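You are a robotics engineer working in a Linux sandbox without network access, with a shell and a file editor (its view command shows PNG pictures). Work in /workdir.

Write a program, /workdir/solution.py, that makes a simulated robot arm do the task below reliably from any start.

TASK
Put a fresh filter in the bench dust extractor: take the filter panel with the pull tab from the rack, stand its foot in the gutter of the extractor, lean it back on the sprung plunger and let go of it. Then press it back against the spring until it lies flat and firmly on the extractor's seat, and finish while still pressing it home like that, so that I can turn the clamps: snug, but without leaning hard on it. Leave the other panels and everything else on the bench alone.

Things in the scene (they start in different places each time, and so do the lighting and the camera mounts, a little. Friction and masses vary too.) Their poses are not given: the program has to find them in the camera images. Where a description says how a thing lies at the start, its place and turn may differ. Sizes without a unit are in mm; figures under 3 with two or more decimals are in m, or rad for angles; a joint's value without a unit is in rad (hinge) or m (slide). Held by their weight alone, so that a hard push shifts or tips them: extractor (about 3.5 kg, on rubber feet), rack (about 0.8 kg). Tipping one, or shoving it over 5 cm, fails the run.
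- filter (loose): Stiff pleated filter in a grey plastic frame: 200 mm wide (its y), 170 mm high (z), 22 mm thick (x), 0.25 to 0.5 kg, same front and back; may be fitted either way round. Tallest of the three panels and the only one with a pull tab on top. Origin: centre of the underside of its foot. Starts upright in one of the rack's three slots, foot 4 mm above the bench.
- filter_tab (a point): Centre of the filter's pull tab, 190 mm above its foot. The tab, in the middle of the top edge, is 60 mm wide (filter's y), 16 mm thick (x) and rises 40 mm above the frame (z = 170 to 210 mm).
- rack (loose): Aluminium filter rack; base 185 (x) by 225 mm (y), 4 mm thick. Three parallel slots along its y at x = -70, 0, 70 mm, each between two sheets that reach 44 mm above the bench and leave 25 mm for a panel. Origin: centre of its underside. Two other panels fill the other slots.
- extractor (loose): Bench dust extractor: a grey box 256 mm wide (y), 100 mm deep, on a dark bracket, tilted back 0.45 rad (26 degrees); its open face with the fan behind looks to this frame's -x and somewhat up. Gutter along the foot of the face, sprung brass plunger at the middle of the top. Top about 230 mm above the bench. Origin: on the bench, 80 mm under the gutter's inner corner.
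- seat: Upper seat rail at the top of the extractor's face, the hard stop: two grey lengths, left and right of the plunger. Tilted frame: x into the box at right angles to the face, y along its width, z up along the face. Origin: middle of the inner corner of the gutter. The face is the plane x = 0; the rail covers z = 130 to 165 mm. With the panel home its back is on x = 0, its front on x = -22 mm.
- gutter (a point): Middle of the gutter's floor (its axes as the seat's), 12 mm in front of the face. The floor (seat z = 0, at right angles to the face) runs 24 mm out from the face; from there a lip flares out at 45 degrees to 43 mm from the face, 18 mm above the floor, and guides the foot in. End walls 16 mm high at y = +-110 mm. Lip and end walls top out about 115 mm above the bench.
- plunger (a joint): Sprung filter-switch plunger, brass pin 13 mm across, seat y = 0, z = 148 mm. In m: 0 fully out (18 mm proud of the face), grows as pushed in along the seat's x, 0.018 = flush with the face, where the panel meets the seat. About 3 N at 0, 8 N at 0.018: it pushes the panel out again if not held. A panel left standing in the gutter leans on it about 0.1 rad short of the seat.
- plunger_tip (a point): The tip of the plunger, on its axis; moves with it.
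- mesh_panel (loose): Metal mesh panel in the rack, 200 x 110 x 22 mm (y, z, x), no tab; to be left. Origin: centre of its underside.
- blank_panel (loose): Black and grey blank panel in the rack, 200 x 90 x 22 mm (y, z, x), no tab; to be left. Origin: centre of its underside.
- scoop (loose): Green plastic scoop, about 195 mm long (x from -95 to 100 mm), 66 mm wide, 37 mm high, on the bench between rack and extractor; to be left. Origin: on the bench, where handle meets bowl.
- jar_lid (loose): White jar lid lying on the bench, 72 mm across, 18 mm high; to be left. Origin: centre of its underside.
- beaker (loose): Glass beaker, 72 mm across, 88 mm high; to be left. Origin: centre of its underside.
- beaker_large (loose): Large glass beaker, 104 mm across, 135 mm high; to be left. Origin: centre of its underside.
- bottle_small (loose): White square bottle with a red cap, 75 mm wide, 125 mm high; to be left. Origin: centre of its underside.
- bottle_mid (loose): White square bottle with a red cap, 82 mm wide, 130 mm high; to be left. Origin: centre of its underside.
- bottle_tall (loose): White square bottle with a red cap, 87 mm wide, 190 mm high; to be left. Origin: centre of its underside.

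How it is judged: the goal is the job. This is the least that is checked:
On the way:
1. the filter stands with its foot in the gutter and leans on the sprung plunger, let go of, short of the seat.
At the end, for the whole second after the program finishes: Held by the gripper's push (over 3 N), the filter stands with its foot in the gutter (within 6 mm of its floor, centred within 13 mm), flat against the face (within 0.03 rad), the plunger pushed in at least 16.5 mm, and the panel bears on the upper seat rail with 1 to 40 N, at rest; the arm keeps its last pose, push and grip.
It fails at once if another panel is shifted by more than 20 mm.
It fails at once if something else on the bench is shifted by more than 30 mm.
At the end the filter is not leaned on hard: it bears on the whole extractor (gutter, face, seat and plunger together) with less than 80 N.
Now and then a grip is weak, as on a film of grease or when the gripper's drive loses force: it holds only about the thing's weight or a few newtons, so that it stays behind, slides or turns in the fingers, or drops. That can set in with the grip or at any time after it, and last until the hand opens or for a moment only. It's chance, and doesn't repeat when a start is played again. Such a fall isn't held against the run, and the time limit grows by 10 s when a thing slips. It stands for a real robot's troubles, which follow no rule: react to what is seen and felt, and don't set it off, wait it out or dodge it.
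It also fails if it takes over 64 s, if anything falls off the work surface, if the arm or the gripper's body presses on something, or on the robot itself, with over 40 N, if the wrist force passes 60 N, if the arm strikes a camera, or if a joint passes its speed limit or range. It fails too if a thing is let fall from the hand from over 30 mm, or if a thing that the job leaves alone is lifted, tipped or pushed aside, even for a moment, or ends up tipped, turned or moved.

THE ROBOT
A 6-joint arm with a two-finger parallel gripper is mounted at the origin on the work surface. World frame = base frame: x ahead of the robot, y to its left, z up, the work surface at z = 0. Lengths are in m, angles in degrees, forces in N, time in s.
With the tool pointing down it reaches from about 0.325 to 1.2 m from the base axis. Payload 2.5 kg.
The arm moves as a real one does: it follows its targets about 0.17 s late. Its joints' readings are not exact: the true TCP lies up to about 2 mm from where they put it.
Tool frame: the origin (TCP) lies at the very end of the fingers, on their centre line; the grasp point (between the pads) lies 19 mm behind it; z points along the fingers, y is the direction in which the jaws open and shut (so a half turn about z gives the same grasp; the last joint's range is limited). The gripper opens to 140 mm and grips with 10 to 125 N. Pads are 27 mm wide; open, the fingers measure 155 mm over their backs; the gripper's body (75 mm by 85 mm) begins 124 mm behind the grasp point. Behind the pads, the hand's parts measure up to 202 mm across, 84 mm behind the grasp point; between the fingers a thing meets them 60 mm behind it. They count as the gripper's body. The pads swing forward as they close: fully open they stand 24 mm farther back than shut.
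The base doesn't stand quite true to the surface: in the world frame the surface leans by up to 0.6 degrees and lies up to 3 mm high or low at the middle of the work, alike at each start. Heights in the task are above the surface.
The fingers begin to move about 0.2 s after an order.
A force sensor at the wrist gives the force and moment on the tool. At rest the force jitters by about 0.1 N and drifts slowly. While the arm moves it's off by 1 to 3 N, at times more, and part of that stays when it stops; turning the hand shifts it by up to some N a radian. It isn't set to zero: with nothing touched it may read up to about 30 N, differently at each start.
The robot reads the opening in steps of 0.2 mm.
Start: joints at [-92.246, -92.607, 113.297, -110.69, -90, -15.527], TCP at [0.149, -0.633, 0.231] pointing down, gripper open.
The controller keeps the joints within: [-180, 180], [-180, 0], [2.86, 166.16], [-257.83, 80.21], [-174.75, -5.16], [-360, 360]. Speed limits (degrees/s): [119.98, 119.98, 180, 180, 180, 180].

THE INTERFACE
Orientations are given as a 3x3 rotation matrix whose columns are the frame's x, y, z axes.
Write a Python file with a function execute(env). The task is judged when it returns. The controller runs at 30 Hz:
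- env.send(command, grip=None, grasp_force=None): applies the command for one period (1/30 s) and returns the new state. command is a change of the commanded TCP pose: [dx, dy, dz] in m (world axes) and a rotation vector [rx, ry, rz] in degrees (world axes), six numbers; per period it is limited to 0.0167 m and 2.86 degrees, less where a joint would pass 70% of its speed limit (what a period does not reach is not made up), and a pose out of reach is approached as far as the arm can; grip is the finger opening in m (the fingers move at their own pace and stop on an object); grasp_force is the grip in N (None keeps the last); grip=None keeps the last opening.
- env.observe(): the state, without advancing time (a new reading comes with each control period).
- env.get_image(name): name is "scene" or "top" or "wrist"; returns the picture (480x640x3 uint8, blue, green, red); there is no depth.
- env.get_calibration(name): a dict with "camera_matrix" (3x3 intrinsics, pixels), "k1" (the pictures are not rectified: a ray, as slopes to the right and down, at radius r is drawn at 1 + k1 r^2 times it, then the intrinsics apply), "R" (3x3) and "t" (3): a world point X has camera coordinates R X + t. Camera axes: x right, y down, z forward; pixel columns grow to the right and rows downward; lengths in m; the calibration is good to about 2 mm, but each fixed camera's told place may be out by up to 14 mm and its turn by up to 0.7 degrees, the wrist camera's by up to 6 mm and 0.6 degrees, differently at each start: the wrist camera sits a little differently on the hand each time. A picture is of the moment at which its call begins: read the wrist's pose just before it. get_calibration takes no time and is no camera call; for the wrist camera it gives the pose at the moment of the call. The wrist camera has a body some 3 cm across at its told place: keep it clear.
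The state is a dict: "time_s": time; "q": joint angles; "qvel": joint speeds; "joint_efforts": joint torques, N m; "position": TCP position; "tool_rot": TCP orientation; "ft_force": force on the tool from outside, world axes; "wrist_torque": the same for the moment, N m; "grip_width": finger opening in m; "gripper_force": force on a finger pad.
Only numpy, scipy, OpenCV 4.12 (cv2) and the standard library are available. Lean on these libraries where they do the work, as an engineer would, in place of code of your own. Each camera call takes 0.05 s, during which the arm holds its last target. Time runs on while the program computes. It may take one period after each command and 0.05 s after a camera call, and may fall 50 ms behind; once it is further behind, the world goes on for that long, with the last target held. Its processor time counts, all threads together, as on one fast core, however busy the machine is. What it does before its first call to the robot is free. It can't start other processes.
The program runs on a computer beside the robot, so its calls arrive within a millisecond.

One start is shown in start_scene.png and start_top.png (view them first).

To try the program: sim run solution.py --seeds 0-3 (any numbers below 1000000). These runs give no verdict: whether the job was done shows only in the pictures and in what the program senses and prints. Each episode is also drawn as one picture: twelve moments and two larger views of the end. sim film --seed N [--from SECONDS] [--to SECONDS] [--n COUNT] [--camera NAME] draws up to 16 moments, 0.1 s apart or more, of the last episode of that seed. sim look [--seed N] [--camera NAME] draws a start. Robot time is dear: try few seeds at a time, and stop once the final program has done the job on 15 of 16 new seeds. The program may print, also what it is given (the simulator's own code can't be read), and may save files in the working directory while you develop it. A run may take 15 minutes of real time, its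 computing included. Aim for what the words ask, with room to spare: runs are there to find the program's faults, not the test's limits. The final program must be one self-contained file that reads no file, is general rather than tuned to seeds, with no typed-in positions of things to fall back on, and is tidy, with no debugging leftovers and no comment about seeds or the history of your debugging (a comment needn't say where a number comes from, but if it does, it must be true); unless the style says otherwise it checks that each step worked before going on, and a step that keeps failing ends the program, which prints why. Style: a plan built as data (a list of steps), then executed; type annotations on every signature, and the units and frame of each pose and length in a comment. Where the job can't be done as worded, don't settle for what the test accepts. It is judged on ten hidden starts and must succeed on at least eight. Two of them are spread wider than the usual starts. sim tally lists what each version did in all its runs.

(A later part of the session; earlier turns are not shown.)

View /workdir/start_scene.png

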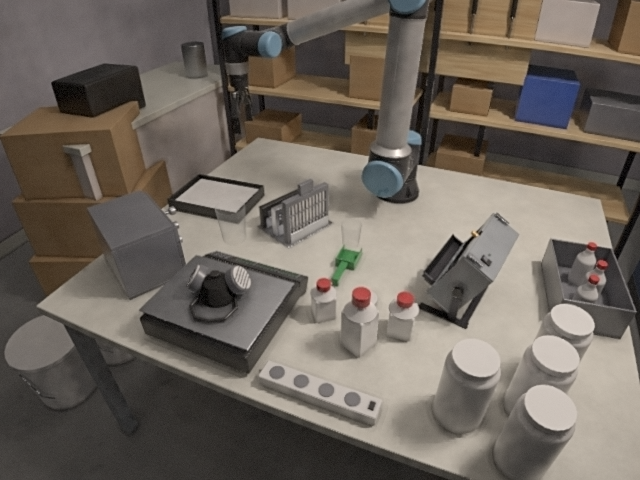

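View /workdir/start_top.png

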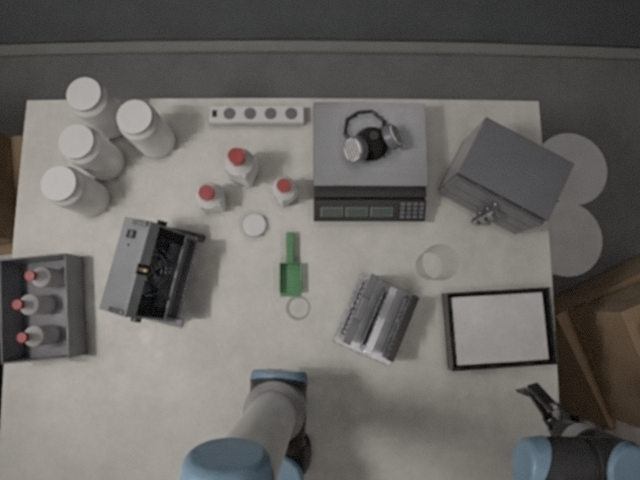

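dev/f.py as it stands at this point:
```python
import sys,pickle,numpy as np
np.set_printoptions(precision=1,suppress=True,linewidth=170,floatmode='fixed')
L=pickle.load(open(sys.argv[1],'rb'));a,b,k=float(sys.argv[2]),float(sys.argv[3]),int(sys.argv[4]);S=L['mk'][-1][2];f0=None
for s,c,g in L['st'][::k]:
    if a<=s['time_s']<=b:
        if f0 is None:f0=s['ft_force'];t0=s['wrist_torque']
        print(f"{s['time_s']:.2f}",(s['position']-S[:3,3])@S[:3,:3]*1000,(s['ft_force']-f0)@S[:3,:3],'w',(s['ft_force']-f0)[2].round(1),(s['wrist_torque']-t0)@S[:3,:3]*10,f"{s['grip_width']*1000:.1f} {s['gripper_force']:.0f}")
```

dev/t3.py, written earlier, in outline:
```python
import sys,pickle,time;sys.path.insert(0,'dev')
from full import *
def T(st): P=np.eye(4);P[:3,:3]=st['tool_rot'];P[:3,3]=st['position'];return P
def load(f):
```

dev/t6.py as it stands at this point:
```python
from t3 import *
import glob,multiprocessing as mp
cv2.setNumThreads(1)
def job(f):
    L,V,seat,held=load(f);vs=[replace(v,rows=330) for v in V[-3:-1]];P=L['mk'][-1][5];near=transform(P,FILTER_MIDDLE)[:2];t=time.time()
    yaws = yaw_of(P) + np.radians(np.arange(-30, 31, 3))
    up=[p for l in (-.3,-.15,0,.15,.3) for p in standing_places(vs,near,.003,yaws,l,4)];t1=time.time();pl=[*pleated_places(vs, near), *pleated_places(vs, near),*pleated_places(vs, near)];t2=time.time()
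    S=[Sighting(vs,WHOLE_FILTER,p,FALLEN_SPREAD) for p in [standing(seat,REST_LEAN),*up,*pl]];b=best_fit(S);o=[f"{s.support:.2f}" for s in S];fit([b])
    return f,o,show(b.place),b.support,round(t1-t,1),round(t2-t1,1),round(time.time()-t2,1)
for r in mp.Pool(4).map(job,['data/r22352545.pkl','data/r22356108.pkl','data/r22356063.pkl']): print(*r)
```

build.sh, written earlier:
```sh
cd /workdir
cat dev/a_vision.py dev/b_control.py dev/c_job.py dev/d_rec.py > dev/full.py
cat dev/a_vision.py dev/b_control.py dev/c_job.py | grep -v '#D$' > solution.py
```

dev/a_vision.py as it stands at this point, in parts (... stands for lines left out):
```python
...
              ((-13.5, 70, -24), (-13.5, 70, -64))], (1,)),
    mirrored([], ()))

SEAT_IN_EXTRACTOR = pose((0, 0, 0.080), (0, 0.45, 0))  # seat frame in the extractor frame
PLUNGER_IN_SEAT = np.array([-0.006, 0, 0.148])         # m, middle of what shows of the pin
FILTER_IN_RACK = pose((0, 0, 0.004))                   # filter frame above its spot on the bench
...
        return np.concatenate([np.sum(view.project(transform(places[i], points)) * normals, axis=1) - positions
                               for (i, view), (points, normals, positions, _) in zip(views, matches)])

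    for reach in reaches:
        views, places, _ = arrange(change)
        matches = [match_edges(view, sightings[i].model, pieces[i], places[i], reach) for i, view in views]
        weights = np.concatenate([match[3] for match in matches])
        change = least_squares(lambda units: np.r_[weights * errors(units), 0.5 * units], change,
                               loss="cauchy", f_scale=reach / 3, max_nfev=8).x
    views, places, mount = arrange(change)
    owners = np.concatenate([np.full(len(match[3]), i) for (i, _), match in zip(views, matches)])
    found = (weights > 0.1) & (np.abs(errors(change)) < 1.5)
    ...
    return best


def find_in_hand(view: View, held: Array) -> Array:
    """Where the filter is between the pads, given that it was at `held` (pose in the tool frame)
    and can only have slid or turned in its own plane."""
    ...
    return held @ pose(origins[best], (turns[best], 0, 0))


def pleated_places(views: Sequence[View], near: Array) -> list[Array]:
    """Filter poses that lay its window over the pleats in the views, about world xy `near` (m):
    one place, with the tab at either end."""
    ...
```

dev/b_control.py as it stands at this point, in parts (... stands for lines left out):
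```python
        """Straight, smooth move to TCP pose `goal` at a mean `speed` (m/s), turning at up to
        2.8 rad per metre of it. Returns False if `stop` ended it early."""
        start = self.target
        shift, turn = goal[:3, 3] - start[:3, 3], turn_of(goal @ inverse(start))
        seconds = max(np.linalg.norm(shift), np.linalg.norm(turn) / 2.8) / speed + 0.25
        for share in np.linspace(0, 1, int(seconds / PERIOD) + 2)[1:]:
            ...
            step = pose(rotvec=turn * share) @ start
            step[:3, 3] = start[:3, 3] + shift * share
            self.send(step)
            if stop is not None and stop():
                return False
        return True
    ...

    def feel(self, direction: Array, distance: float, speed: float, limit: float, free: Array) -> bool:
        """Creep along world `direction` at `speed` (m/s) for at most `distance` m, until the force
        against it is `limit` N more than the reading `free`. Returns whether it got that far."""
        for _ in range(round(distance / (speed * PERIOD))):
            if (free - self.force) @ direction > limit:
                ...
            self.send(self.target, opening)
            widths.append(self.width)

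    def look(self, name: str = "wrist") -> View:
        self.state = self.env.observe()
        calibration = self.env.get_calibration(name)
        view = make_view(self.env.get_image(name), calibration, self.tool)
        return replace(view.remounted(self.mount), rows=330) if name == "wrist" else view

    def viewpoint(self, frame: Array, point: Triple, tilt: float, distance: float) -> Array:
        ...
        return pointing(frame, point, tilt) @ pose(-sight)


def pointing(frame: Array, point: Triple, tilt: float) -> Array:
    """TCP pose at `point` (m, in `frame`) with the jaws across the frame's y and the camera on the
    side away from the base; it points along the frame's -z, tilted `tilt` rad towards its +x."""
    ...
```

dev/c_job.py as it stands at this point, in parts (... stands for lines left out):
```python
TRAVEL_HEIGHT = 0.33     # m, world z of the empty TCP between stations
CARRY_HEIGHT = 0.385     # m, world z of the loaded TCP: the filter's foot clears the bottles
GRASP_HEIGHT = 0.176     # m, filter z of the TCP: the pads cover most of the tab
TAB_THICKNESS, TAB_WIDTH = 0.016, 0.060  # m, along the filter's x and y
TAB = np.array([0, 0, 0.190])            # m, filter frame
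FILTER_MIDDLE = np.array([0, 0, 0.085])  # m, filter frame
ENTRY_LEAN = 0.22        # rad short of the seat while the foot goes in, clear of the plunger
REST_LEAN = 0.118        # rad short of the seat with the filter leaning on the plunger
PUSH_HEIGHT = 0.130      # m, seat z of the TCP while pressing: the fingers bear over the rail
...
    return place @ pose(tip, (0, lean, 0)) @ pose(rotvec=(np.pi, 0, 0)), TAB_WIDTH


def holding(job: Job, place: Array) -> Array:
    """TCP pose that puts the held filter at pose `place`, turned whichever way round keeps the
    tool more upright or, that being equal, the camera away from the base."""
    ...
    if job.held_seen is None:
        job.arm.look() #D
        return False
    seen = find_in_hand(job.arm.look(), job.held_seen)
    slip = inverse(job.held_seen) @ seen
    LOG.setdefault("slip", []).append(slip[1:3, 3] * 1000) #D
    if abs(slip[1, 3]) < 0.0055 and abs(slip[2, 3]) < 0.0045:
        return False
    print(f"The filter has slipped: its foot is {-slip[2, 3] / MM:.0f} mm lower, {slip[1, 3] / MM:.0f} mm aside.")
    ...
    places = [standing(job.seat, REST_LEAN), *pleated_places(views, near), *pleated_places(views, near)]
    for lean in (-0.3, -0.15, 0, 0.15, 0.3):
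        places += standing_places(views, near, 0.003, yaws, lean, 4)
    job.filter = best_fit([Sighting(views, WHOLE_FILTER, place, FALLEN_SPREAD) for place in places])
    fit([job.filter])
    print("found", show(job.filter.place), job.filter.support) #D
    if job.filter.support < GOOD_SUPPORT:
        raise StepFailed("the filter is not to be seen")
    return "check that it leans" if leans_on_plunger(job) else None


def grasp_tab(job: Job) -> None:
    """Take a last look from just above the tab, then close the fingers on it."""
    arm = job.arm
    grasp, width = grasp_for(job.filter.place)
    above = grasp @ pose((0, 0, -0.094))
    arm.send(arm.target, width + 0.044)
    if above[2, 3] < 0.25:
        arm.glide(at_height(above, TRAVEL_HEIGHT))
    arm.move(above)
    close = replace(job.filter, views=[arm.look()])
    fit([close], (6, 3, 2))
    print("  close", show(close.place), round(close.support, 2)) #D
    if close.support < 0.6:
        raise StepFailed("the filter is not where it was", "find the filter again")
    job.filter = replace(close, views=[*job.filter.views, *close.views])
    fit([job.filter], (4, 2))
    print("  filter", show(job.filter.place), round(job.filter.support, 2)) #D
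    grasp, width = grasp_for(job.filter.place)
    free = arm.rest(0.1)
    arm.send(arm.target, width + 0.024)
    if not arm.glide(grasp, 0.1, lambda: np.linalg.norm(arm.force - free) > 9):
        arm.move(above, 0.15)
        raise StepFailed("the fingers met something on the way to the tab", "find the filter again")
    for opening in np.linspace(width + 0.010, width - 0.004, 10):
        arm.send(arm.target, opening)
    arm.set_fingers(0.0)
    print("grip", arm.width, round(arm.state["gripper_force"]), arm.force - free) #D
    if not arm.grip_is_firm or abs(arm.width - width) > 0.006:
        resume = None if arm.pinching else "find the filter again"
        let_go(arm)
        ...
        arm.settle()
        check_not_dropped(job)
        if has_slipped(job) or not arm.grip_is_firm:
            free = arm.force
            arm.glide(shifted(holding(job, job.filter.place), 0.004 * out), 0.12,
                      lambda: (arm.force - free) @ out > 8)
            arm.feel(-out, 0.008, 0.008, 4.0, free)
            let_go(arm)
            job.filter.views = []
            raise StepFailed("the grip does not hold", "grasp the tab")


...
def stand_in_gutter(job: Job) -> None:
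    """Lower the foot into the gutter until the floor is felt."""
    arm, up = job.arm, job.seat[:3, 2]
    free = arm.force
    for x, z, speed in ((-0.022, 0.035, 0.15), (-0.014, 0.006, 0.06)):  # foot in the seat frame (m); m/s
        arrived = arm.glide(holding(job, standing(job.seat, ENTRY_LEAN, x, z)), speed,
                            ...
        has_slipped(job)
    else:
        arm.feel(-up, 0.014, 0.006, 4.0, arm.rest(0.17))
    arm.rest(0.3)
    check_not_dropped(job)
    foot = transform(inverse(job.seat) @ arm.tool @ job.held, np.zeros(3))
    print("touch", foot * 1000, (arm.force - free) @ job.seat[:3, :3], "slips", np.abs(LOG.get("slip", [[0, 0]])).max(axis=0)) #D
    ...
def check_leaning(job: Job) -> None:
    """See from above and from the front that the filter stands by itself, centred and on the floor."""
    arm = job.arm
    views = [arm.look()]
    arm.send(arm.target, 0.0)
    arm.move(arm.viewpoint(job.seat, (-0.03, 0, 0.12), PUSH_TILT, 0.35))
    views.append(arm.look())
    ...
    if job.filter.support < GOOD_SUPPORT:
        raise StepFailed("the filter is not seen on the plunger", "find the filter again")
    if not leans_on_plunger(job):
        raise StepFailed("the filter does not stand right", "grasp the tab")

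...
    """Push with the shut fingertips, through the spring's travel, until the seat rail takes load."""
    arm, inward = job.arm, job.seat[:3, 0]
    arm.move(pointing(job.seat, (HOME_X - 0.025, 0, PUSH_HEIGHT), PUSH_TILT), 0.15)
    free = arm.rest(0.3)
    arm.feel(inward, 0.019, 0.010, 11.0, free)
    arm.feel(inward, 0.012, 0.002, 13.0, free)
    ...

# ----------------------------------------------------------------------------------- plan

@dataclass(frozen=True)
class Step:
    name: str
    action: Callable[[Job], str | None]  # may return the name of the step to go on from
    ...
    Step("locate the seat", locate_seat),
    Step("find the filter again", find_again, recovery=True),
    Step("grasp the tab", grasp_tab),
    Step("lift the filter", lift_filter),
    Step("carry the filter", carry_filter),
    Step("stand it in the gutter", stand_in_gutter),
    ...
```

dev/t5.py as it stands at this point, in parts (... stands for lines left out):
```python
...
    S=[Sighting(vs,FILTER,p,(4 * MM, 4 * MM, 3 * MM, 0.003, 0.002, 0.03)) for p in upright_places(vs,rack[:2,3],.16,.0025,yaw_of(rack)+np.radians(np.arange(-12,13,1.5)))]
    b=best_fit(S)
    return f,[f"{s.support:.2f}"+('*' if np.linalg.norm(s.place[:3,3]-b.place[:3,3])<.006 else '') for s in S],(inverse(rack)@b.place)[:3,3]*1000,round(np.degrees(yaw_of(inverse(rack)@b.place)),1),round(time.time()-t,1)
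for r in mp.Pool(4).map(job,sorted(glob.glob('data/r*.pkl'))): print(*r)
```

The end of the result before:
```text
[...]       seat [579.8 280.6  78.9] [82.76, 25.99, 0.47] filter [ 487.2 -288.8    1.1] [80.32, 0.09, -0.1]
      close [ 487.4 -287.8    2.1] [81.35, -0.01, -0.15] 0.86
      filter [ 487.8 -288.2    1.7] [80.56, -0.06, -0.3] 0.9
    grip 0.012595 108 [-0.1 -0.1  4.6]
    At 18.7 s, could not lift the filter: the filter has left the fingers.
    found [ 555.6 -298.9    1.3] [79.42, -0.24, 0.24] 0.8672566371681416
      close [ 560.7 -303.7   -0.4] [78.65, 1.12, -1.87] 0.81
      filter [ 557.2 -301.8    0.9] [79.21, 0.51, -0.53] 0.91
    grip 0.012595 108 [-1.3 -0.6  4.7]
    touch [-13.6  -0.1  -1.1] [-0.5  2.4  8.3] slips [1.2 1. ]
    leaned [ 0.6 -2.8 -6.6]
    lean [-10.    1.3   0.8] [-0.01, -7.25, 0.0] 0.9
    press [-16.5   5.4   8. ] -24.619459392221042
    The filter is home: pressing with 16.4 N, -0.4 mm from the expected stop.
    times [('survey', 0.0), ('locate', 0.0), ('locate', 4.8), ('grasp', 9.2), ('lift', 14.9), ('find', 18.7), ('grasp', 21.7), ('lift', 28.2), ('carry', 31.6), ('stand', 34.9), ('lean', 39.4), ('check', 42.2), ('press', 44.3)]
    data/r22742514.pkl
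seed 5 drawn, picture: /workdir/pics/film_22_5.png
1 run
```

View /workdir/pics/film_21_6.png

View /workdir/pics/film_23_11.png

```bash
cd /workdir; python3 dev/f.py data/r22708789.pkl 37.5 39 1 | tail -12; cat > dev/t7.py <<'E'
from t3 import *
o=[]
L,V,seat,held=load('data/r22755752.pkl');P=L['mk'][3][5]
for i,k in ((5,0),(5,1)):
    v=V[i];s=Sighting([replace(v,rows=330)],FILTER,P,UPRIGHT_SPREAD)
    if k: fit([s],(6,3,2))
    im=cv2.resize(v.colour,None,fx=3,fy=3,interpolation=cv2.INTER_CUBIC);draw(im,v,FILTER,s.place,k=3);o.append(im[200:1200,800:1200])
L,V,seat,held=load('data/r22725854.pkl')
for i in (-6,-5,-4):
    v=V[i];print(L['im'][i][1]['time_s']);im=cv2.resize(v.colour,None,fx=3,fy=3,interpolation=cv2.INTER_CUBIC);draw(im,v,FILTER,v.tool@L['mk'][-4][3],k=3);o.append(im[200:1400,800:1200])
o=[cv2.copyMakeBorder(x,0,1200-len(x),0,0,0) for x in o]
cv2.imwrite('m.png',(255*(np.hstack(o)/255)**.7).astype('u1'))
E
python3 dev/t7.py
```

View /workdir/m.png

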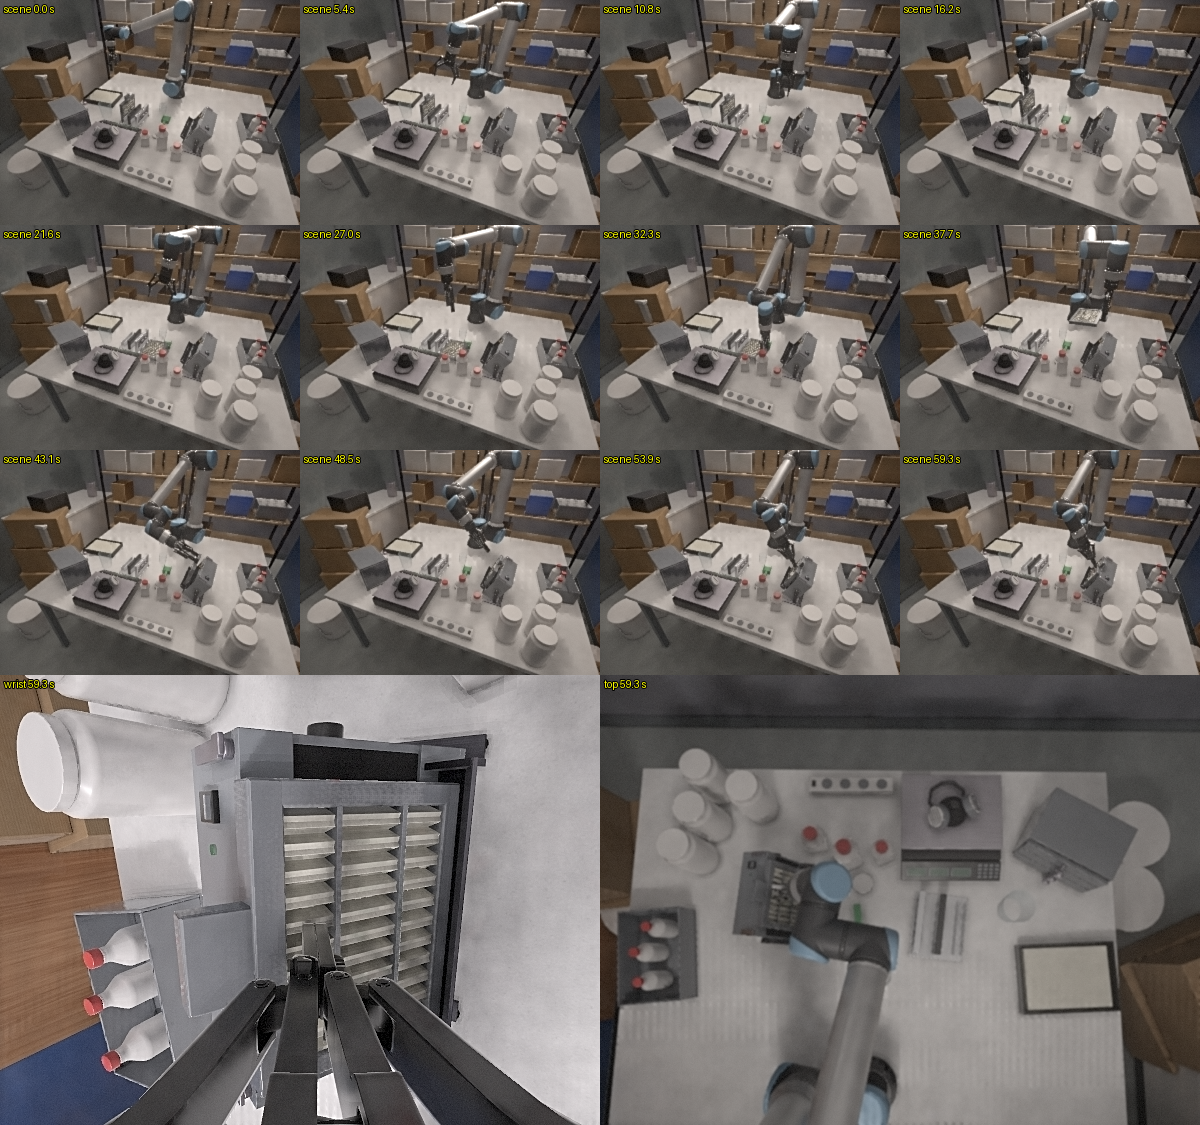

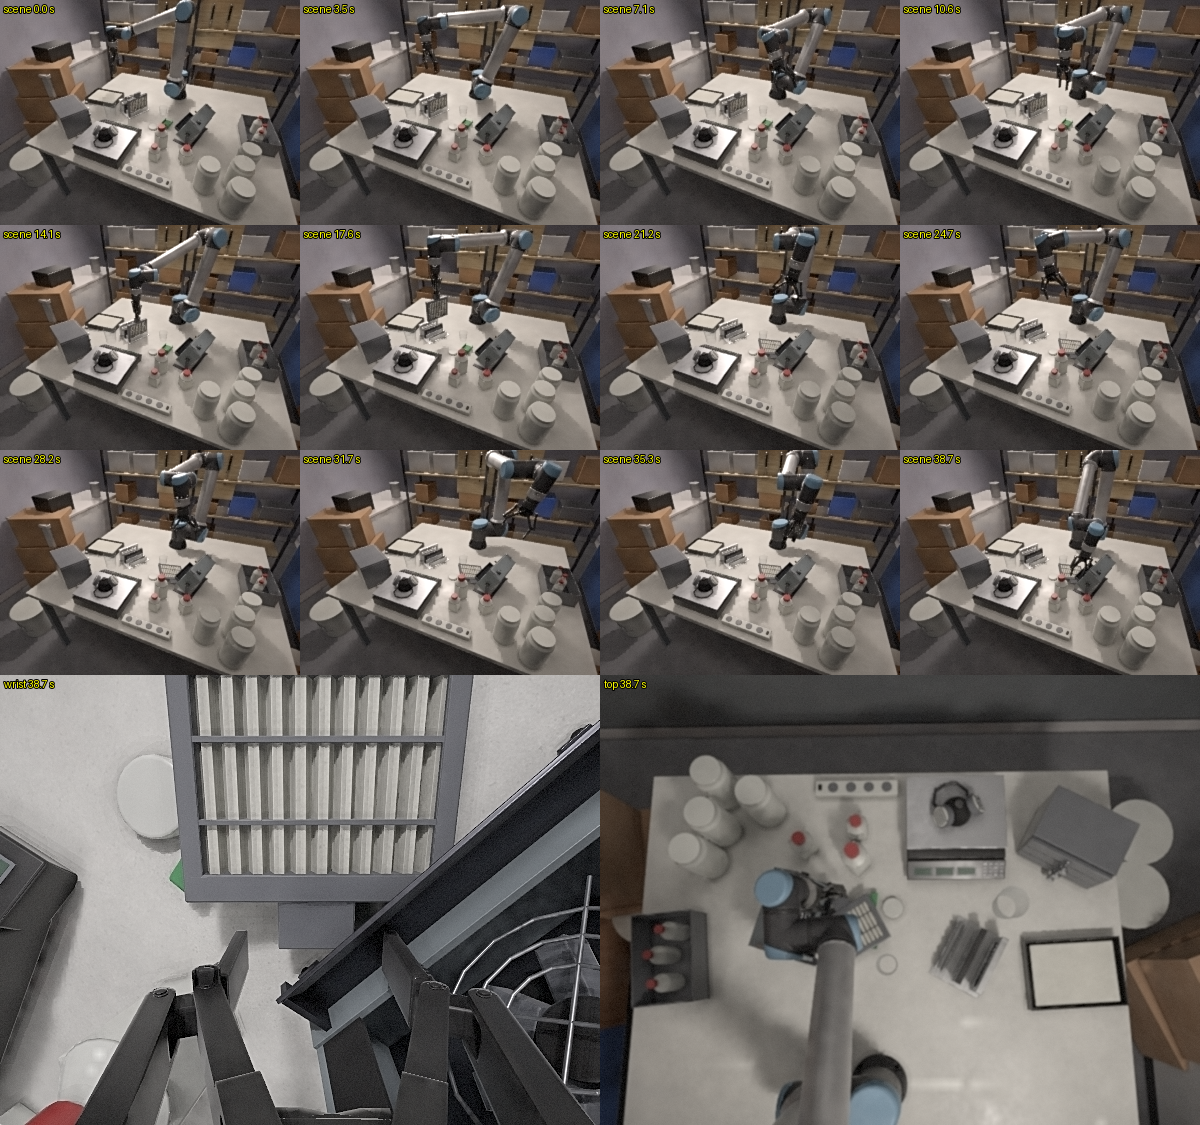

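```text
38.33 [-45.9 -76.6  15.1] [0.0 0.1 2.4] w 2.2 [-0.0  0.2 -0.0] 90.0 0
38.36 [-45.6 -76.8  14.1] [-0.1  0.1  2.6] w 2.3 [ 0.0  0.2 -0.1] 84.7 0
38.39 [-45.2 -76.9  12.7] [-0.1  0.1  3.2] w 2.9 [ 0.0  0.2 -0.0] 84.0 0
38.42 [-44.7 -77.1  11.1] [-0.9  0.1  2.1] w 2.2 [-0.1  0.2  0.1] 84.0 0
38.46 [-44.2 -77.3   9.2] [-0.4  0.5  2.1] w 2.1 [-0.1  0.2 -0.1] 84.0 0
38.49 [-43.5 -77.5   7.0] [0.2 0.2 2.0] w 1.7 [-0.0  0.2 -0.1] 84.0 0
38.52 [-42.8 -77.8   4.6] [-0.3  0.2  3.1] w 2.9 [ 0.0  0.3 -0.1] 84.0 0
38.56 [-42.0 -78.0   1.9] [0.0 0.0 2.7] w 2.4 [-0.1  0.2  0.0] 84.0 0
38.59 [-41.2 -78.3  -1.0] [-0.3  0.2  3.4] w 3.2 [0.3 1.7 0.1] 84.0 0
38.62 [-40.4 -78.7  -3.9] [-7.4  1.6  9.6] w 11.9 [ 5.2 17.4  1.4] 84.0 4
38.66 [-39.8 -79.3  -6.9] [-18.9   5.4  17.5] w 24.1 [15.4 40.4  4.7] 84.0 9
38.69 [-39.2 -80.1  -9.7] [-34.9  15.2  43.0] w 54.1 [48.1 59.1 15.0] 84.0 25
25.3167
26.5667
27.65
```

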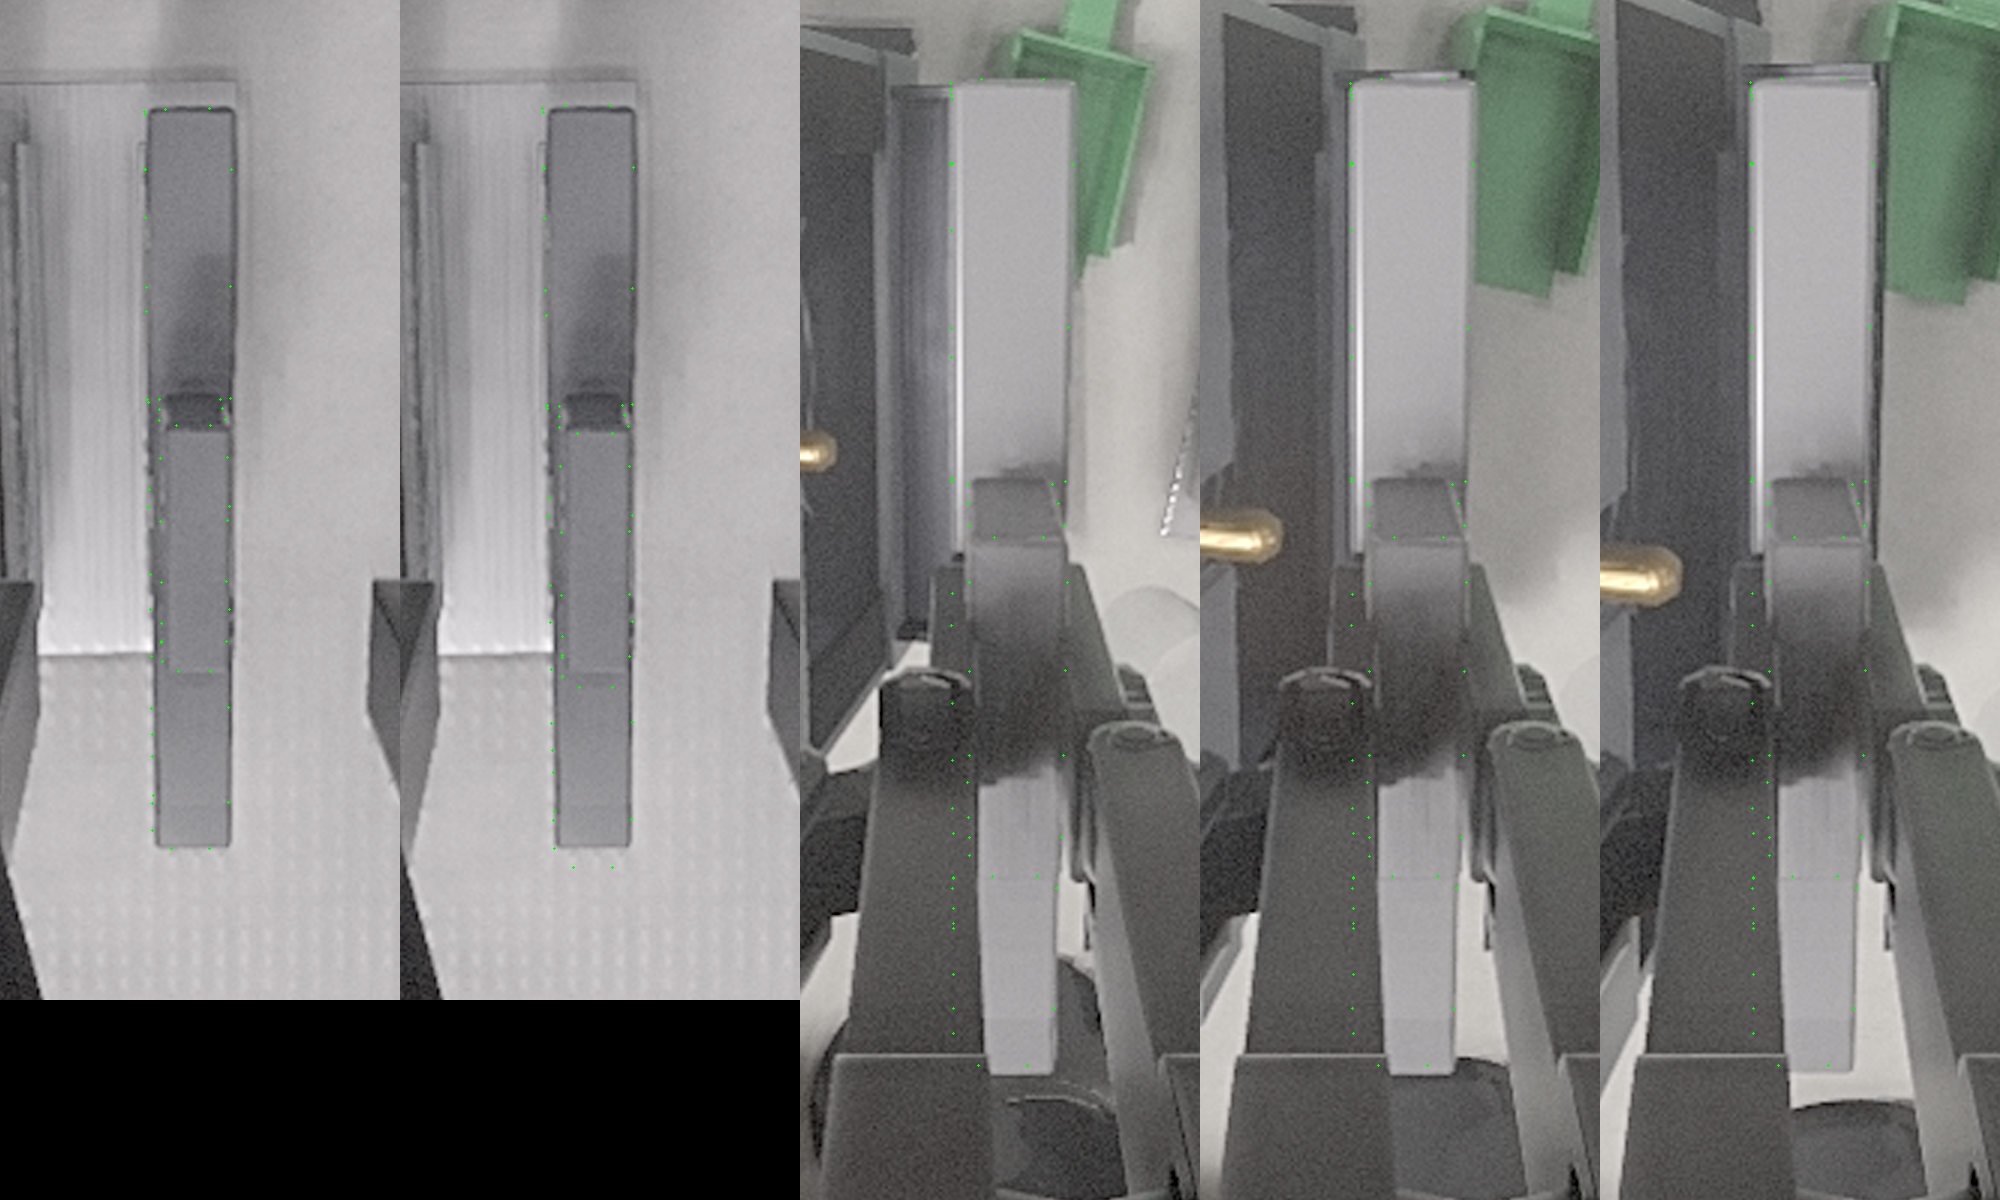

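```bash
cd /workdir; python3 - <<'E'
def sub(s,a,b):
    assert a in s,a
    return s.replace(a,b)
s=open('dev/a_vision.py').read()
s=sub(s,'''        change = least_squares(lambda units: np.r_[weights * errors(units), 0.5 * units], change,
                               loss="cauchy", f_scale=reach / 3, max_nfev=8).x
''','''        change = least_squares(residuals, change, args=(reach / 3,), max_nfev=8).x
''')
s=sub(s,'''    for reach in reaches:
''','''    def residuals(units: Array, outlier: float) -> Array:
        """Edge errors, levelling off beyond `outlier` pixels, and the distance from the guesses."""
        return np.r_[weights * outlier * np.arctan(errors(units) / outlier), units]

    for reach in reaches:
''')
a=s.index("def find_in_hand");b=s.index("def pleated_places")
s=s[:a]+'''def find_in_hand(view: View, held: Array, inertia: float = 0.0) -> Array:
    """Where the filter is between the pads, given that it was at `held` (pose in the tool frame)
    and can only have slid or turned in its own plane. A clear move must explain the picture
    better than staying does, by `inertia` on a scale of 0..1."""
    view = view.within(view.tool @ held)
    side = np.sign(view.camera[1, 3])
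    # Middles of the crosswise edges on top of frame and tab, and of the tab's root (mm, filter frame).
    marks = np.array([(0, y * side, z) for y, z in
                      ((99.6, 169.6), (-99.6, 169.6), (29.6, 209.6), (-29.6, 209.6), (30, 170))]) * MM
    turns, aside, down = (grid.ravel() for grid in np.meshgrid(
        np.radians(np.arange(-10, 10.1, 0.5)), np.arange(-8, 8.1, 0.5) * MM, np.arange(-6, 32) * MM))
    rotations = Rotation.from_rotvec(np.outer(turns, (1, 0, 0))).as_matrix()
    origins = TAB - rotations @ TAB + np.c_[np.zeros_like(down), aside, -down]
    step = cv2.blur(np.abs(cv2.blur(cv2.Sobel(view.light, cv2.CV_32F, 0, 1, ksize=1), (15, 1))), (1, 3))
    pixels = view.project(np.einsum("nij,ej->nei", rotations, marks) + origins[:, None])
    seen = np.tanh(map_coordinates(step, (pixels[..., 1], pixels[..., 0]), order=1) / 0.08).mean(axis=1)
    moved = np.abs(origins).max(axis=1) > SLIP
    best = np.argmax(seen - np.linalg.norm([1.2 * turns, 12 * aside, 4 * down], axis=0) - inertia * moved)
    return held @ pose(origins[best], (turns[best], 0, 0))


'''+s[b:]
s=sub(s,"SEAT_IN_EXTRACTOR =","""# Seat frame, mm: boxes round the extractor's body and gutter that the hand must stay out of.
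EXTRACTOR_BULK = mirrored([((-3, -148, -100), (103, 148, 168)), ((-47, -119, -10), (0, 119, 22))], ())

TAB = np.array([0, 0, 0.190])                          # m, filter frame
FILTER_MIDDLE = np.array([0, 0, 0.085])                # m, filter frame
TAB_THICKNESS, TAB_WIDTH = 0.016, 0.060                # m, along the filter's x and y
SLIP = 0.0045                                          # m the held filter's foot must move to count
SEAT_IN_EXTRACTOR =""")
open('dev/a_vision.py','w').write(s)

s=open('dev/b_control.py').read()
s=sub(s,'''    def feel(''','''    def halt(self) -> None:
        """Take the target back to where the arm is, as fast as the controller allows."""
        start, here = self.target, self.tool
        count = int(np.linalg.norm(here[:3, 3] - start[:3, 3]) / 0.012) + 1
        for share in np.arange(1, count + 1) / count:
            self.send(between(start, here, share))

    def feel(''')
a=s.index("        shift, turn = goal");b=s.index("            if stop is not None")
s=s[:a]+'''        way = max(np.linalg.norm(goal[:3, 3] - start[:3, 3]), np.linalg.norm(turn_of(goal @ inverse(start))) / 2.8)
        for share in np.linspace(0, 1, int((way / speed + 0.25) / PERIOD) + 2)[1:]:
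            self.send(between(start, goal, share * share * (3 - 2 * share)))
'''+s[b:]
s=sub(s,"Returns whether it got that far.","Returns whether it met that force.")
s=sub(s,'''    def look(self, name: str = "wrist") -> View:
''','''    def look(self, name: str = "wrist", rows: int = 330) -> View:
        """Take a picture; for the wrist camera, `rows` says how much of it the fingers leave free."""
''').replace("rows=330) if","rows=rows) if")
a=s.index("def pointing(");geo=s[a:];s=s[:a].rstrip()+"\n"
open('dev/b_control.py','w').write(s)
v=open('dev/a_vision.py').read()
v=sub(v,"@dataclass(frozen=True)\nclass Model",'''def between(start: Array, end: Array, share: float) -> Array:
    """The pose that lies `share` (0..1) of the way from one pose to another."""
    out = pose(rotvec=turn_of(end @ inverse(start)) * share) @ start
    out[:3, 3] = start[:3, 3] + (end[:3, 3] - start[:3, 3]) * share
    return out


'''+geo+"\n\n# --------------------------------------------------------------------------------- things\n\n@dataclass(frozen=True)\nclass Model")
open('dev/a_vision.py','w').write(v)

s=open('dev/c_job.py').read()
a=s.index("TAB_THICKNESS, TAB_WIDTH =");b=s.index("ENTRY_LEAN =");s=s[:a]+s[b:]
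s=sub(s,"find_in_hand(job.arm.look(), job.held_seen)","find_in_hand(job.arm.look(), job.held_seen, 0.08)")
s=sub(s,"abs(slip[1, 3]) < 0.0055 and abs(slip[2, 3]) < 0.0045","np.abs(slip[:3, 3]).max() <= SLIP")
s=sub(s,'''    job.filter = best_fit([Sighting(views, WHOLE_FILTER, place, FALLEN_SPREAD) for place in places])
    fit([job.filter])
    print("found", show(job.filter.place), job.filter.support) #D
    if job.filter.support < GOOD_SUPPORT:
        raise StepFailed("the filter is not to be seen")
''','''    found = best_fit([Sighting(views, WHOLE_FILTER, place, FALLEN_SPREAD) for place in places])
    fit([found])
    print("found", show(found.place), found.support) #D
    if found.support < 0.79:  # a model that may lie any way also fits more by chance
        raise StepFailed("the filter is not to be seen")
    job.filter = found
''')
a=s.index("def grasp_tab");b=s.index("    for opening in np.linspace")
s=s[:a]+'''def grasp_tab(job: Job) -> None:
    """Take a last look from just above the tab, then close the fingers on it."""
    arm = job.arm
    grasp, width = grasp_for(job.filter.place)
    if extractor_blocks(job.seat, grasp, width + 0.024):
        raise StepFailed("the extractor is in the hand's way to the tab")
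    above = grasp @ pose((0, 0, -0.094))
    arm.send(arm.target, width + 0.044)
    if above[2, 3] < 0.25:
        arm.glide(at_height(above, TRAVEL_HEIGHT))
    arm.move(above)
    close = replace(job.filter, views=[arm.look(rows=380)])
    fit([close], (6, 3, 2))
    print("  close", show(close.place), round(close.support, 2)) #D
    if close.support < 0.65:
        raise StepFailed("the filter is not where it was", "find the filter again")
    job.filter.views = [*job.filter.views, *close.views]
    fit([job.filter], (6, 3, 2))
    print("  filter", show(job.filter.place), round(job.filter.support, 2)) #D
    grasp, width = grasp_for(job.filter.place)
    free = arm.rest(0.1)
    arm.send(arm.target, width + 0.024)
    speed = 0.1 if width == TAB_THICKNESS else 0.03  # m/s: a fallen filter has things close by
    if not arm.glide(grasp, speed, lambda: np.linalg.norm(arm.force - free) > 9):
        arm.halt()
        arm.move(above, 0.15)
        raise StepFailed("the fingers met something on the way to the tab", "find the filter again")
'''+s[b:]
s=sub(s,"abs(arm.width - width) > 0.006","not width - 0.008 < arm.width < width + 0.001")
s=sub(s,"def holding(",'''def extractor_blocks(seat: Array, grasp: Array, opening: float) -> bool:
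    """Whether the hand, `opening` m open, would touch the extractor on its way to TCP pose `grasp`."""
    fingers = [(x, y * (opening / 2 + 0.008), -z) for x in (-0.014, 0.014) for y in (-1, 1)
               for z in np.arange(0, 0.2, 0.01)]
    links = [(x, y, -z) for x in (-0.02, 0.02) for y in np.linspace(-0.08, 0.08, 5) for z in np.arange(0.1, 0.2, 0.01)]
    points = transform(inverse(seat) @ grasp, np.array(fingers + links))  # m, seat frame
    return any(np.all((points > low) & (points < high), axis=1).any() for low, high in EXTRACTOR_BULK)


def holding(''')
s=sub(s,'''            arm.glide(shifted(holding(job, job.filter.place), 0.004 * out), 0.12,
                      lambda: (arm.force - free) @ out > 8)
            arm.feel(-out, 0.008, 0.008, 4.0, free)
''','''            back = shifted(holding(job, job.filter.place), 0.006 * out)
            if arm.glide(back, 0.12, lambda: (arm.force - free) @ out > 8):
                arm.feel(-out, 0.010, 0.010, 4.0, free)
            arm.halt()
''')
a=s.index("    free = arm.force\n    for x, z, speed");b=s.index("    arm.rest(0.3)\n    check_not_dropped")
s=s[:a]+'''    mouth, low = (holding(job, standing(job.seat, ENTRY_LEAN, x, z)) for x, z in ((-0.019, 0.035), (-0.014, 0.006)))
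    way = low[:3, 3] - mouth[:3, 3]
    arm.move(mouth, 0.15)
    check_not_dropped(job)
    if has_slipped(job):
        arm.move(holding(job, standing(job.seat, ENTRY_LEAN, -0.019, 0.035)), 0.1)
    free, length = arm.rest(0.17), float(np.linalg.norm(way))
    if not arm.feel(way / length, length, 0.014, 5.0, free):
        arm.feel(-up, 0.014, 0.006, 4.0, free)
    arm.halt()
'''+s[b:]
s=sub(s,"views = [arm.look()]\n","views = [arm.look(rows=380)]\n")
open('dev/c_job.py','w').write(s)
E
sh dev/build.sh
cat > dev/t8.py <<'E'
from t3 import *
import glob,multiprocessing as mp
cv2.setNumThreads(1)
def job(f):
    L,V,seat,held=load(f);mk={}
    for m in L['mk']: mk.setdefault(m[0],m)
    if 'lift the filter' not in mk: return f,
    t=[x[1]['time_s'] for x in L['im']];P=mk['grasp the tab'][5];held=mk['lift the filter'][3]
    s=Sighting([replace(v,rows=330) for v in V[1:3]],FILTER,P,UPRIGHT_SPREAD);fit([s]);a=s.place
    c=replace(s,views=[replace(V[5],rows=380)]);fit([c],(6,3,2));s.views=s.views+c.views;fit([s],(6,3,2))
    w=replace(s,views=c.views,place=a@pose((.035,0,0)));fit([w],(6,3,2))
    out=[f,'close',(inverse(a)@c.place)[:3,3]*1000,round(c.support,2),'wrong',round(w.support,2),'joint',(inverse(a)@s.place)[:3,3]*1000,round(s.place[2,3]*1000,1)]
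    ids=[i for i,x in enumerate(L['im']) if x[0]=='wrist' and .011<x[1]['grip_width']<.015 and x[1]['gripper_force']>50]
    ref=find_in_hand(V[ids[0]],held);out+=['ref',(inverse(held)@ref)[1:3,3]*1000,'slip']
    out+=[(inverse(ref)@find_in_hand(V[i],ref,.08))[1:3,3]*1000 for i in ids[1:]]
    out+=['\n      synthetic']
    for g in (pose((0,0,.006)),pose((0,0,.02)),pose(TAB,(.06,0,0))@pose(-TAB),pose(TAB,(-.06,0,0))@pose(-TAB+[0,0,.008])):
        out+=[(inverse(ref)@find_in_hand(V[ids[-2]],ref@g,.08))[1:3,3]*1000]
    return out
for r in mp.Pool(4).map(job,sorted(glob.glob('data/r*.pkl'))): print(*r)
E
sed -i 's/upright_places(vs,rack\[:2,3\],.16,.0025,\(.*\))\]$/standing_places(vs,rack[:2,3],.0025,\1,0,10)]/' dev/t5.py
export OMP_NUM_THREADS=1; python3 dev/t8.py; python3 dev/t5.py; python3 dev/t6.py
```

```text
data/r21570733.pkl close [0.4 0.3 0. ] 0.93 wrong 0.28 joint [0.6 0.1 0.2] 3.0 ref [-2.8  2. ] slip [0. 0.] [0. 0.] [ 2.7 -2. ] [ 2.7 -2. ] [ 2.2 -2. ] 
      synthetic [-1.7  2. ] [ 2.7 -2. ] [ 7.2 -3.9] [-8.1  6.2]
data/r21858581.pkl close [-0.5 -1.2  0.6] 0.93 wrong 0.53 joint [-0.1 -0.1 -0.2] 1.5 ref [-0.  0.] slip [-0.  0.] [-0.  0.] [-0. -1.] [-0.5  0. ] [-0. -1.] [-0. -1.] 
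      synthetic [-1.  2.] [ 1.7 -1. ] [ 1.5 -1. ] [-10.5   7.4]
data/r21859570.pkl close [0.5 1.1 0.5] 0.93 wrong 0.38 joint [0.3 0.2 0.8] 1.4 ref [2. 1.] slip [0. 0.] [0. 0.] [0. 0.] [ 0. -1.] [0. 0.] [0. 0.] 
      synthetic [-1.  2.] [ 1.7 -1. ] [ 1.5 -1. ] [ 0.6 -1. ]
data/r21861627.pkl close [-0.6 -0.3  0.6] 0.95 wrong 0.35 joint [-0.6  0.1 -0.6] -0.0 ref [0.5 0. ] slip [0. 0.] [0. 0.] [0. 0.] [-0.7 -2. ] [-0.7 -2. ] [-3.3  0. ] 
      synthetic [-3.8  2. ] [-0.7 -2. ] [-0.7 -1.9] [-7.2  4.2]
data/r21865712.pkl close [-0.5  0.1 -0.2] 0.94 wrong 0.43 joint [-0.1  0.2 -0.2] 2.5 ref [ 3.3 -2. ] slip [-0.  1.] [-2.8  1. ] [-2.8  1. ] [-1.2  1. ] [-1.2  1. ] [-1.7  2. ] 
      synthetic [-1.7  2. ] [-1.2  1. ] [12.6 -3.5] [-7.5  7.2]
data/r21994816.pkl close [0.1 0.7 0.6] 1.0 wrong 0.29 joint [ 0.2 -0.   0.1] 1.8 ref [ 1. -1.] slip [-0.  0.] [-0.  0.] [-0.  0.] [-0.  0.] [-0.  0.] [-0.  0.] 
      synthetic [-2.2  2. ] [-2.2  2. ] [-0.3  1. ] [-3.5  2.1]
data/r21997328.pkl close [-0.6  0.4  1. ] 0.9 wrong 0.47 joint [-0.5 -0.1 -0.2] 0.6 ref [-2. -1.] slip [-0.5  0. ] [-0.5  0. ] [-1. -1.] [-0.5 -1. ] [0. 0.] [0. 0.] 
      synthetic [2.2 2. ] [1.2 0. ] [7.  4.2] [-0.3  0. ]
data/r21998407.pkl close [-0.  -0.1 -0.1] 0.78 wrong 0.35 joint [-0.1 -0.1 -0.1] 2.1 ref [-0.5 -2. ] slip [0. 0.] [0. 0.] [0. 0.] [0. 1.] [0. 1.] [0. 1.] 
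      synthetic [2.2 2. ] [2.2 2. ] [1.8 2. ] [0.3 1. ]
data/r21999956.pkl close [0.3 0.1 1.3] 0.87 wrong 0.51 joint [0.2 0.1 0.7] 1.6 ref [2.8 0. ] slip [-0.  0.] [-0.  0.] [-0.  0.] [-0.  0.] [-2.2 -1. ] [-0.  0.] 
      synthetic [1. 2.] [-2.2 -1. ] [10.7  0.3] [-2. -1.]
data/r22107921.pkl close [-0.3 -0.2  1. ] 0.84 wrong 0.31 joint [-0.2 -0.   0. ] 0.1 ref [0.5 0. ] slip [0. 0.] [0. 0.] [ 0.5 -2. ] 
      synthetic [-2.7  2. ] [0. 0.] [ 2.1 -2. ] [ 0.6 -1. ]
data/r22111295.pkl close [ 0.1  0.5 -0.3] 0.97 wrong 0.61 joint [ 0.1  0.2 -0. ] 1.5 ref [0.5 0. ] slip [ 0. -0.] [ 0. -0.] [ 0. -0.] 
      synthetic [-0.5  2. ] [ 0. -0.] [ 2. -1.] [-1.5  0. ]
data/r22117516.pkl close [-0.5 -0.1  0.6] 0.88 wrong 0.39 joint [-0.1 -0.1  0.4] 1.4 ref [0.2 0. ] slip [0. 0.] [0. 0.] [ 2. -3.] [ 2. -3.] 
      synthetic [-2.3  2. ] [ 2. -3.] [11.9 -3.6] [-9.7  7.3]
data/r22144209.pkl close [0.3 0.1 0.5] 1.0 wrong 0.33 joint [0.2 0.  0.2] 1.6 ref [0.5 1. ] slip [-2.2  1. ] [0. 0.] 
      synthetic [-2.2  2. ] [-2.2  1. ] [ 2.6 -1.9] [-1.9  1. ]
data/r22340577.pkl
data/r22352545.pkl close [ 0.9 -0.1  0.2] 0.94 wrong 0.35 joint [ 0. -0.  0.] 0.8 ref [-0.5  0. ] slip [ 0. -1.] [ 0. -1.] [ 0. -1.] 
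      synthetic [2.7 2. ] [ 0. -1.] [8.5 4.2] [-2.1 -2. ]
data/r22356063.pkl close [ 0.9 -0.   2. ] 0.88 wrong 0.43 joint [ 0.  -0.   0.2] -0.1 ref [-1.2  3. ] slip [ 0. -0.] [ 0. -0.] [ 0. -0.] 
      synthetic [-0.5  2. ] [ 0. -0.] [-0.2  0. ] [-1.5  0. ]
data/r22356108.pkl close [ 0.1 -0.4  0.8] 0.96 wrong 0.22 joint [ 0.1  0.2 -0. ] 0.9 ref [0. 0.] slip [0. 0.] [0. 0.] [0. 0.] 
      synthetic [-1.  2.] [-1.  2.] [12.8 -3.5] [-2.4  1.1]
data/r22708789.pkl close [-0.2 -0.3  1.4] 0.96 wrong 0.29 joint [-0.2  0.1  0.7] 1.8 ref [-0.  0.] slip [-0.  0.] [-0.  0.] [-0.  0.] 
      synthetic [-2.2  2. ] [-2.2  2. ] [-0.3  1. ] [-7.7  4.2]
data/r22725854.pkl close [ 0.3 -0.2  1.3] 0.94 wrong 0.22 joint [0.2 0.  0.7] 1.3 ref [-0.5  1. ] slip [0. 2.] [0. 1.] [0. 1.] [0. 1.] [-0.7  1. ] [ 1.5 -1. ] [1.5 0. ] 
      synthetic [-1.7  5. ] [-1.7  5. ] [ 7.5 -1.8] [-14.3  10.6]
data/r22742514.pkl close [0.7 0.3 0.8] 0.9 wrong 0.33 joint [0.2 0.1 0.3] 1.6 ref [0. 1.] slip [ 0. -0.] [ 0. -0.] [ 2. -2.] [ 2. -2.] [ 3.2 -1. ] [ 3.2 -1. ] [ 2.2 -1. ] [ 2.2 -1. ] [ 2.2 -1. ] 
      synthetic [0. 2.] [ 3.8 -1. ] [ 7.6 -2.8] [ 3.2 -2.1]
data/r22755752.pkl close [ 0.2 -0.3  0.9] 0.86 wrong 0.37 joint [ 0.1 -0.   0.2] 0.4 ref [-2.2 -5. ] slip [0. 0.] [0. 0.] [ 2.2 -2. ] 
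      synthetic [-3.3  2. ] [0. 0.] [ 2.1 -2. ] [-6.7  4.1]
data/r21570733.pkl ['0.93*', '0.60', '0.61', '0.56', '0.53', '0.54', '0.49', '0.47', '0.54', '0.50'] [48.1 21.9  3.6] 2.5 2.1
data/r21858581.pkl ['0.92*', '0.46', '0.53', '0.43', '0.43', '0.37', '0.42', '0.35', '0.46', '0.45'] [ 6.  -7.2  2.4] -0.0 2.2
data/r21859570.pkl ['0.91*', '0.57', '0.61', '0.58', '0.51', '0.57', '0.52', '0.44', '0.31', '0.47'] [-77.7  10.8   1.7] 0.6 1.8
data/r21861627.pkl ['0.89*', '0.47', '0.57', '0.35', '0.48', '0.47', '0.58', '0.59', '0.54', '0.43'] [-83.2 -18.7  -0.3] -0.6 2.0
data/r21865712.pkl ['0.92*', '0.44', '0.38', '0.50', '0.38', '0.19', '0.48', '0.30', '0.38', '0.37'] [-39.1 -13.1   2.3] 4.3 2.1
data/r21994816.pkl ['0.92*', '0.55', '0.58', '0.61', '0.56', '0.45', '0.51', '0.55', '0.46', '0.40'] [ 42.3 -13.3   1.9] 0.4 2.1
data/r21997328.pkl ['0.90*', '0.56', '0.52', '0.54', '0.60', '0.53', '0.56', '0.59', '0.59', '0.50'] [-39.1 -17.3   0.4] 4.0 2.0
data/r21998407.pkl ['0.90*', '0.56', '0.50', '0.48', '0.55', '0.50', '0.51', '0.46', '0.49', '0.57'] [10.3  8.4  3.4] 0.6 2.1
data/r21999956.pkl ['0.93*', '0.58', '0.59', '0.47', '0.60', '0.45', '0.52', '0.39', '0.49', '0.54'] [-77.7  -4.7   1.7] -2.2 2.2
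data/r22107921.pkl ['0.91*', '0.60', '0.62', '0.65', '0.66', '0.56', '0.53', '0.53', '0.56', '0.55'] [-90.4  11.5   1.6] -1.7 2.1
data/r22111295.pkl ['0.92*', '0.50', '0.63', '0.52', '0.48', '0.50', '0.54', '0.11', '0.50', '0.50'] [11.7 14.2  3. ] 2.1 1.9
data/r22117516.pkl ['0.91*', '0.53', '0.53', '0.55', '0.48', '0.49', '0.41', '0.38', '0.56', '0.36'] [26.5  3.2  1.6] 1.4 2.0
data/r22144209.pkl ['0.90*', '0.59', '0.48', '0.58', '0.48', '0.41', '0.44', '0.32', '0.41', '0.42'] [-36.   -5.1   1.3] 1.0 2.2
data/r22340577.pkl ['0.49', '0.49', '0.88*', '0.55', '0.40', '0.46', '0.44', '0.33', '0.47', '0.49'] [52.1 12.3  1.1] 0.6 2.0
data/r22352545.pkl ['0.89*', '0.44', '0.54', '0.42', '0.45', '0.49', '0.39', '0.51', '0.55', '0.43'] [20.9 -5.7  1. ] 0.9 2.2
data/r22356063.pkl ['0.90*', '0.56', '0.48', '0.51', '0.56', '0.45', '0.50', '0.52', '0.43', '0.41'] [-120.5    0.9    1.5] 0.8 1.7
data/r22356108.pkl ['0.88*', '0.52', '0.43', '0.58', '0.61', '0.54', '0.56', '0.41', '0.56', '0.44'] [64.7 -3.3  0.4] 0.9 1.8
data/r22708789.pkl ['0.94*', '0.53', '0.43', '0.59', '0.59', '0.53', '0.46', '0.53', '0.51', '0.49'] [64.7 -3.2  0.3] 0.9 2.1
data/r22725854.pkl ['0.53', '0.88*', '0.48', '0.52', '0.42', '0.42', '0.39', '0.38', '0.49', '0.35'] [52.1 12.4  1.3] 0.6 1.9
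data/r22742514.pkl ['0.89*', '0.60', '0.54', '0.38', '0.49', '0.45', '0.40', '0.31', '0.43', '0.38'] [-36.   -5.2   1.3] 0.9 2.1
data/r22755752.pkl ['0.92*', '0.62', '0.62', '0.63', '0.62', '0.56', '0.50', '0.59', '0.61', '0.50'] [-90.4  11.5   1.6] -1.7 1.9
data/r22352545.pkl ['0.51', '0.49', '0.50', '0.63', '0.58', '0.53', '0.50', '0.62', '0.56', '0.58', '0.75', '0.75', '0.59', '0.59', '0.52', '0.61', '0.70', '0.56', '0.50', '0.56', '0.57', '0.87', '0.78', '0.87', '0.78', '0.88', '0.75'] [499.4 -67.5  67.8] [14.86, -70.48, -85.56] 0.8733333333333333 2.3 4.5 4.0
data/r22356108.pkl ['0.56', '0.77', '0.72', '0.67', '0.61', '0.67', '0.80', '0.68', '0.76', '0.72', '0.70', '0.62', '0.78', '0.68', '0.75', '0.67', '0.77', '0.59', '0.65', '0.57', '0.70', '0.73', '0.86', '0.73', '0.86', '0.85', '0.73'] [438.5   2.3  34.8] [164.2, -86.07, 49.2] 0.8580645161290322 3.1 5.2 4.6
data/r22356063.pkl ['0.60', '0.61', '0.57', '0.62', '0.61', '0.72', '0.61', '0.59', '0.74', '0.65', '0.60', '0.73', '0.70', '0.76', '0.57', '0.64', '0.65', '0.60', '0.88', '0.61', '0.73', '0.41', '0.42', '0.53', '0.44', '0.38', '0.35'] [633.6  73.3   0.5] [80.35, 14.77, 0.14] 0.888 3.0 6.2 3.5
```

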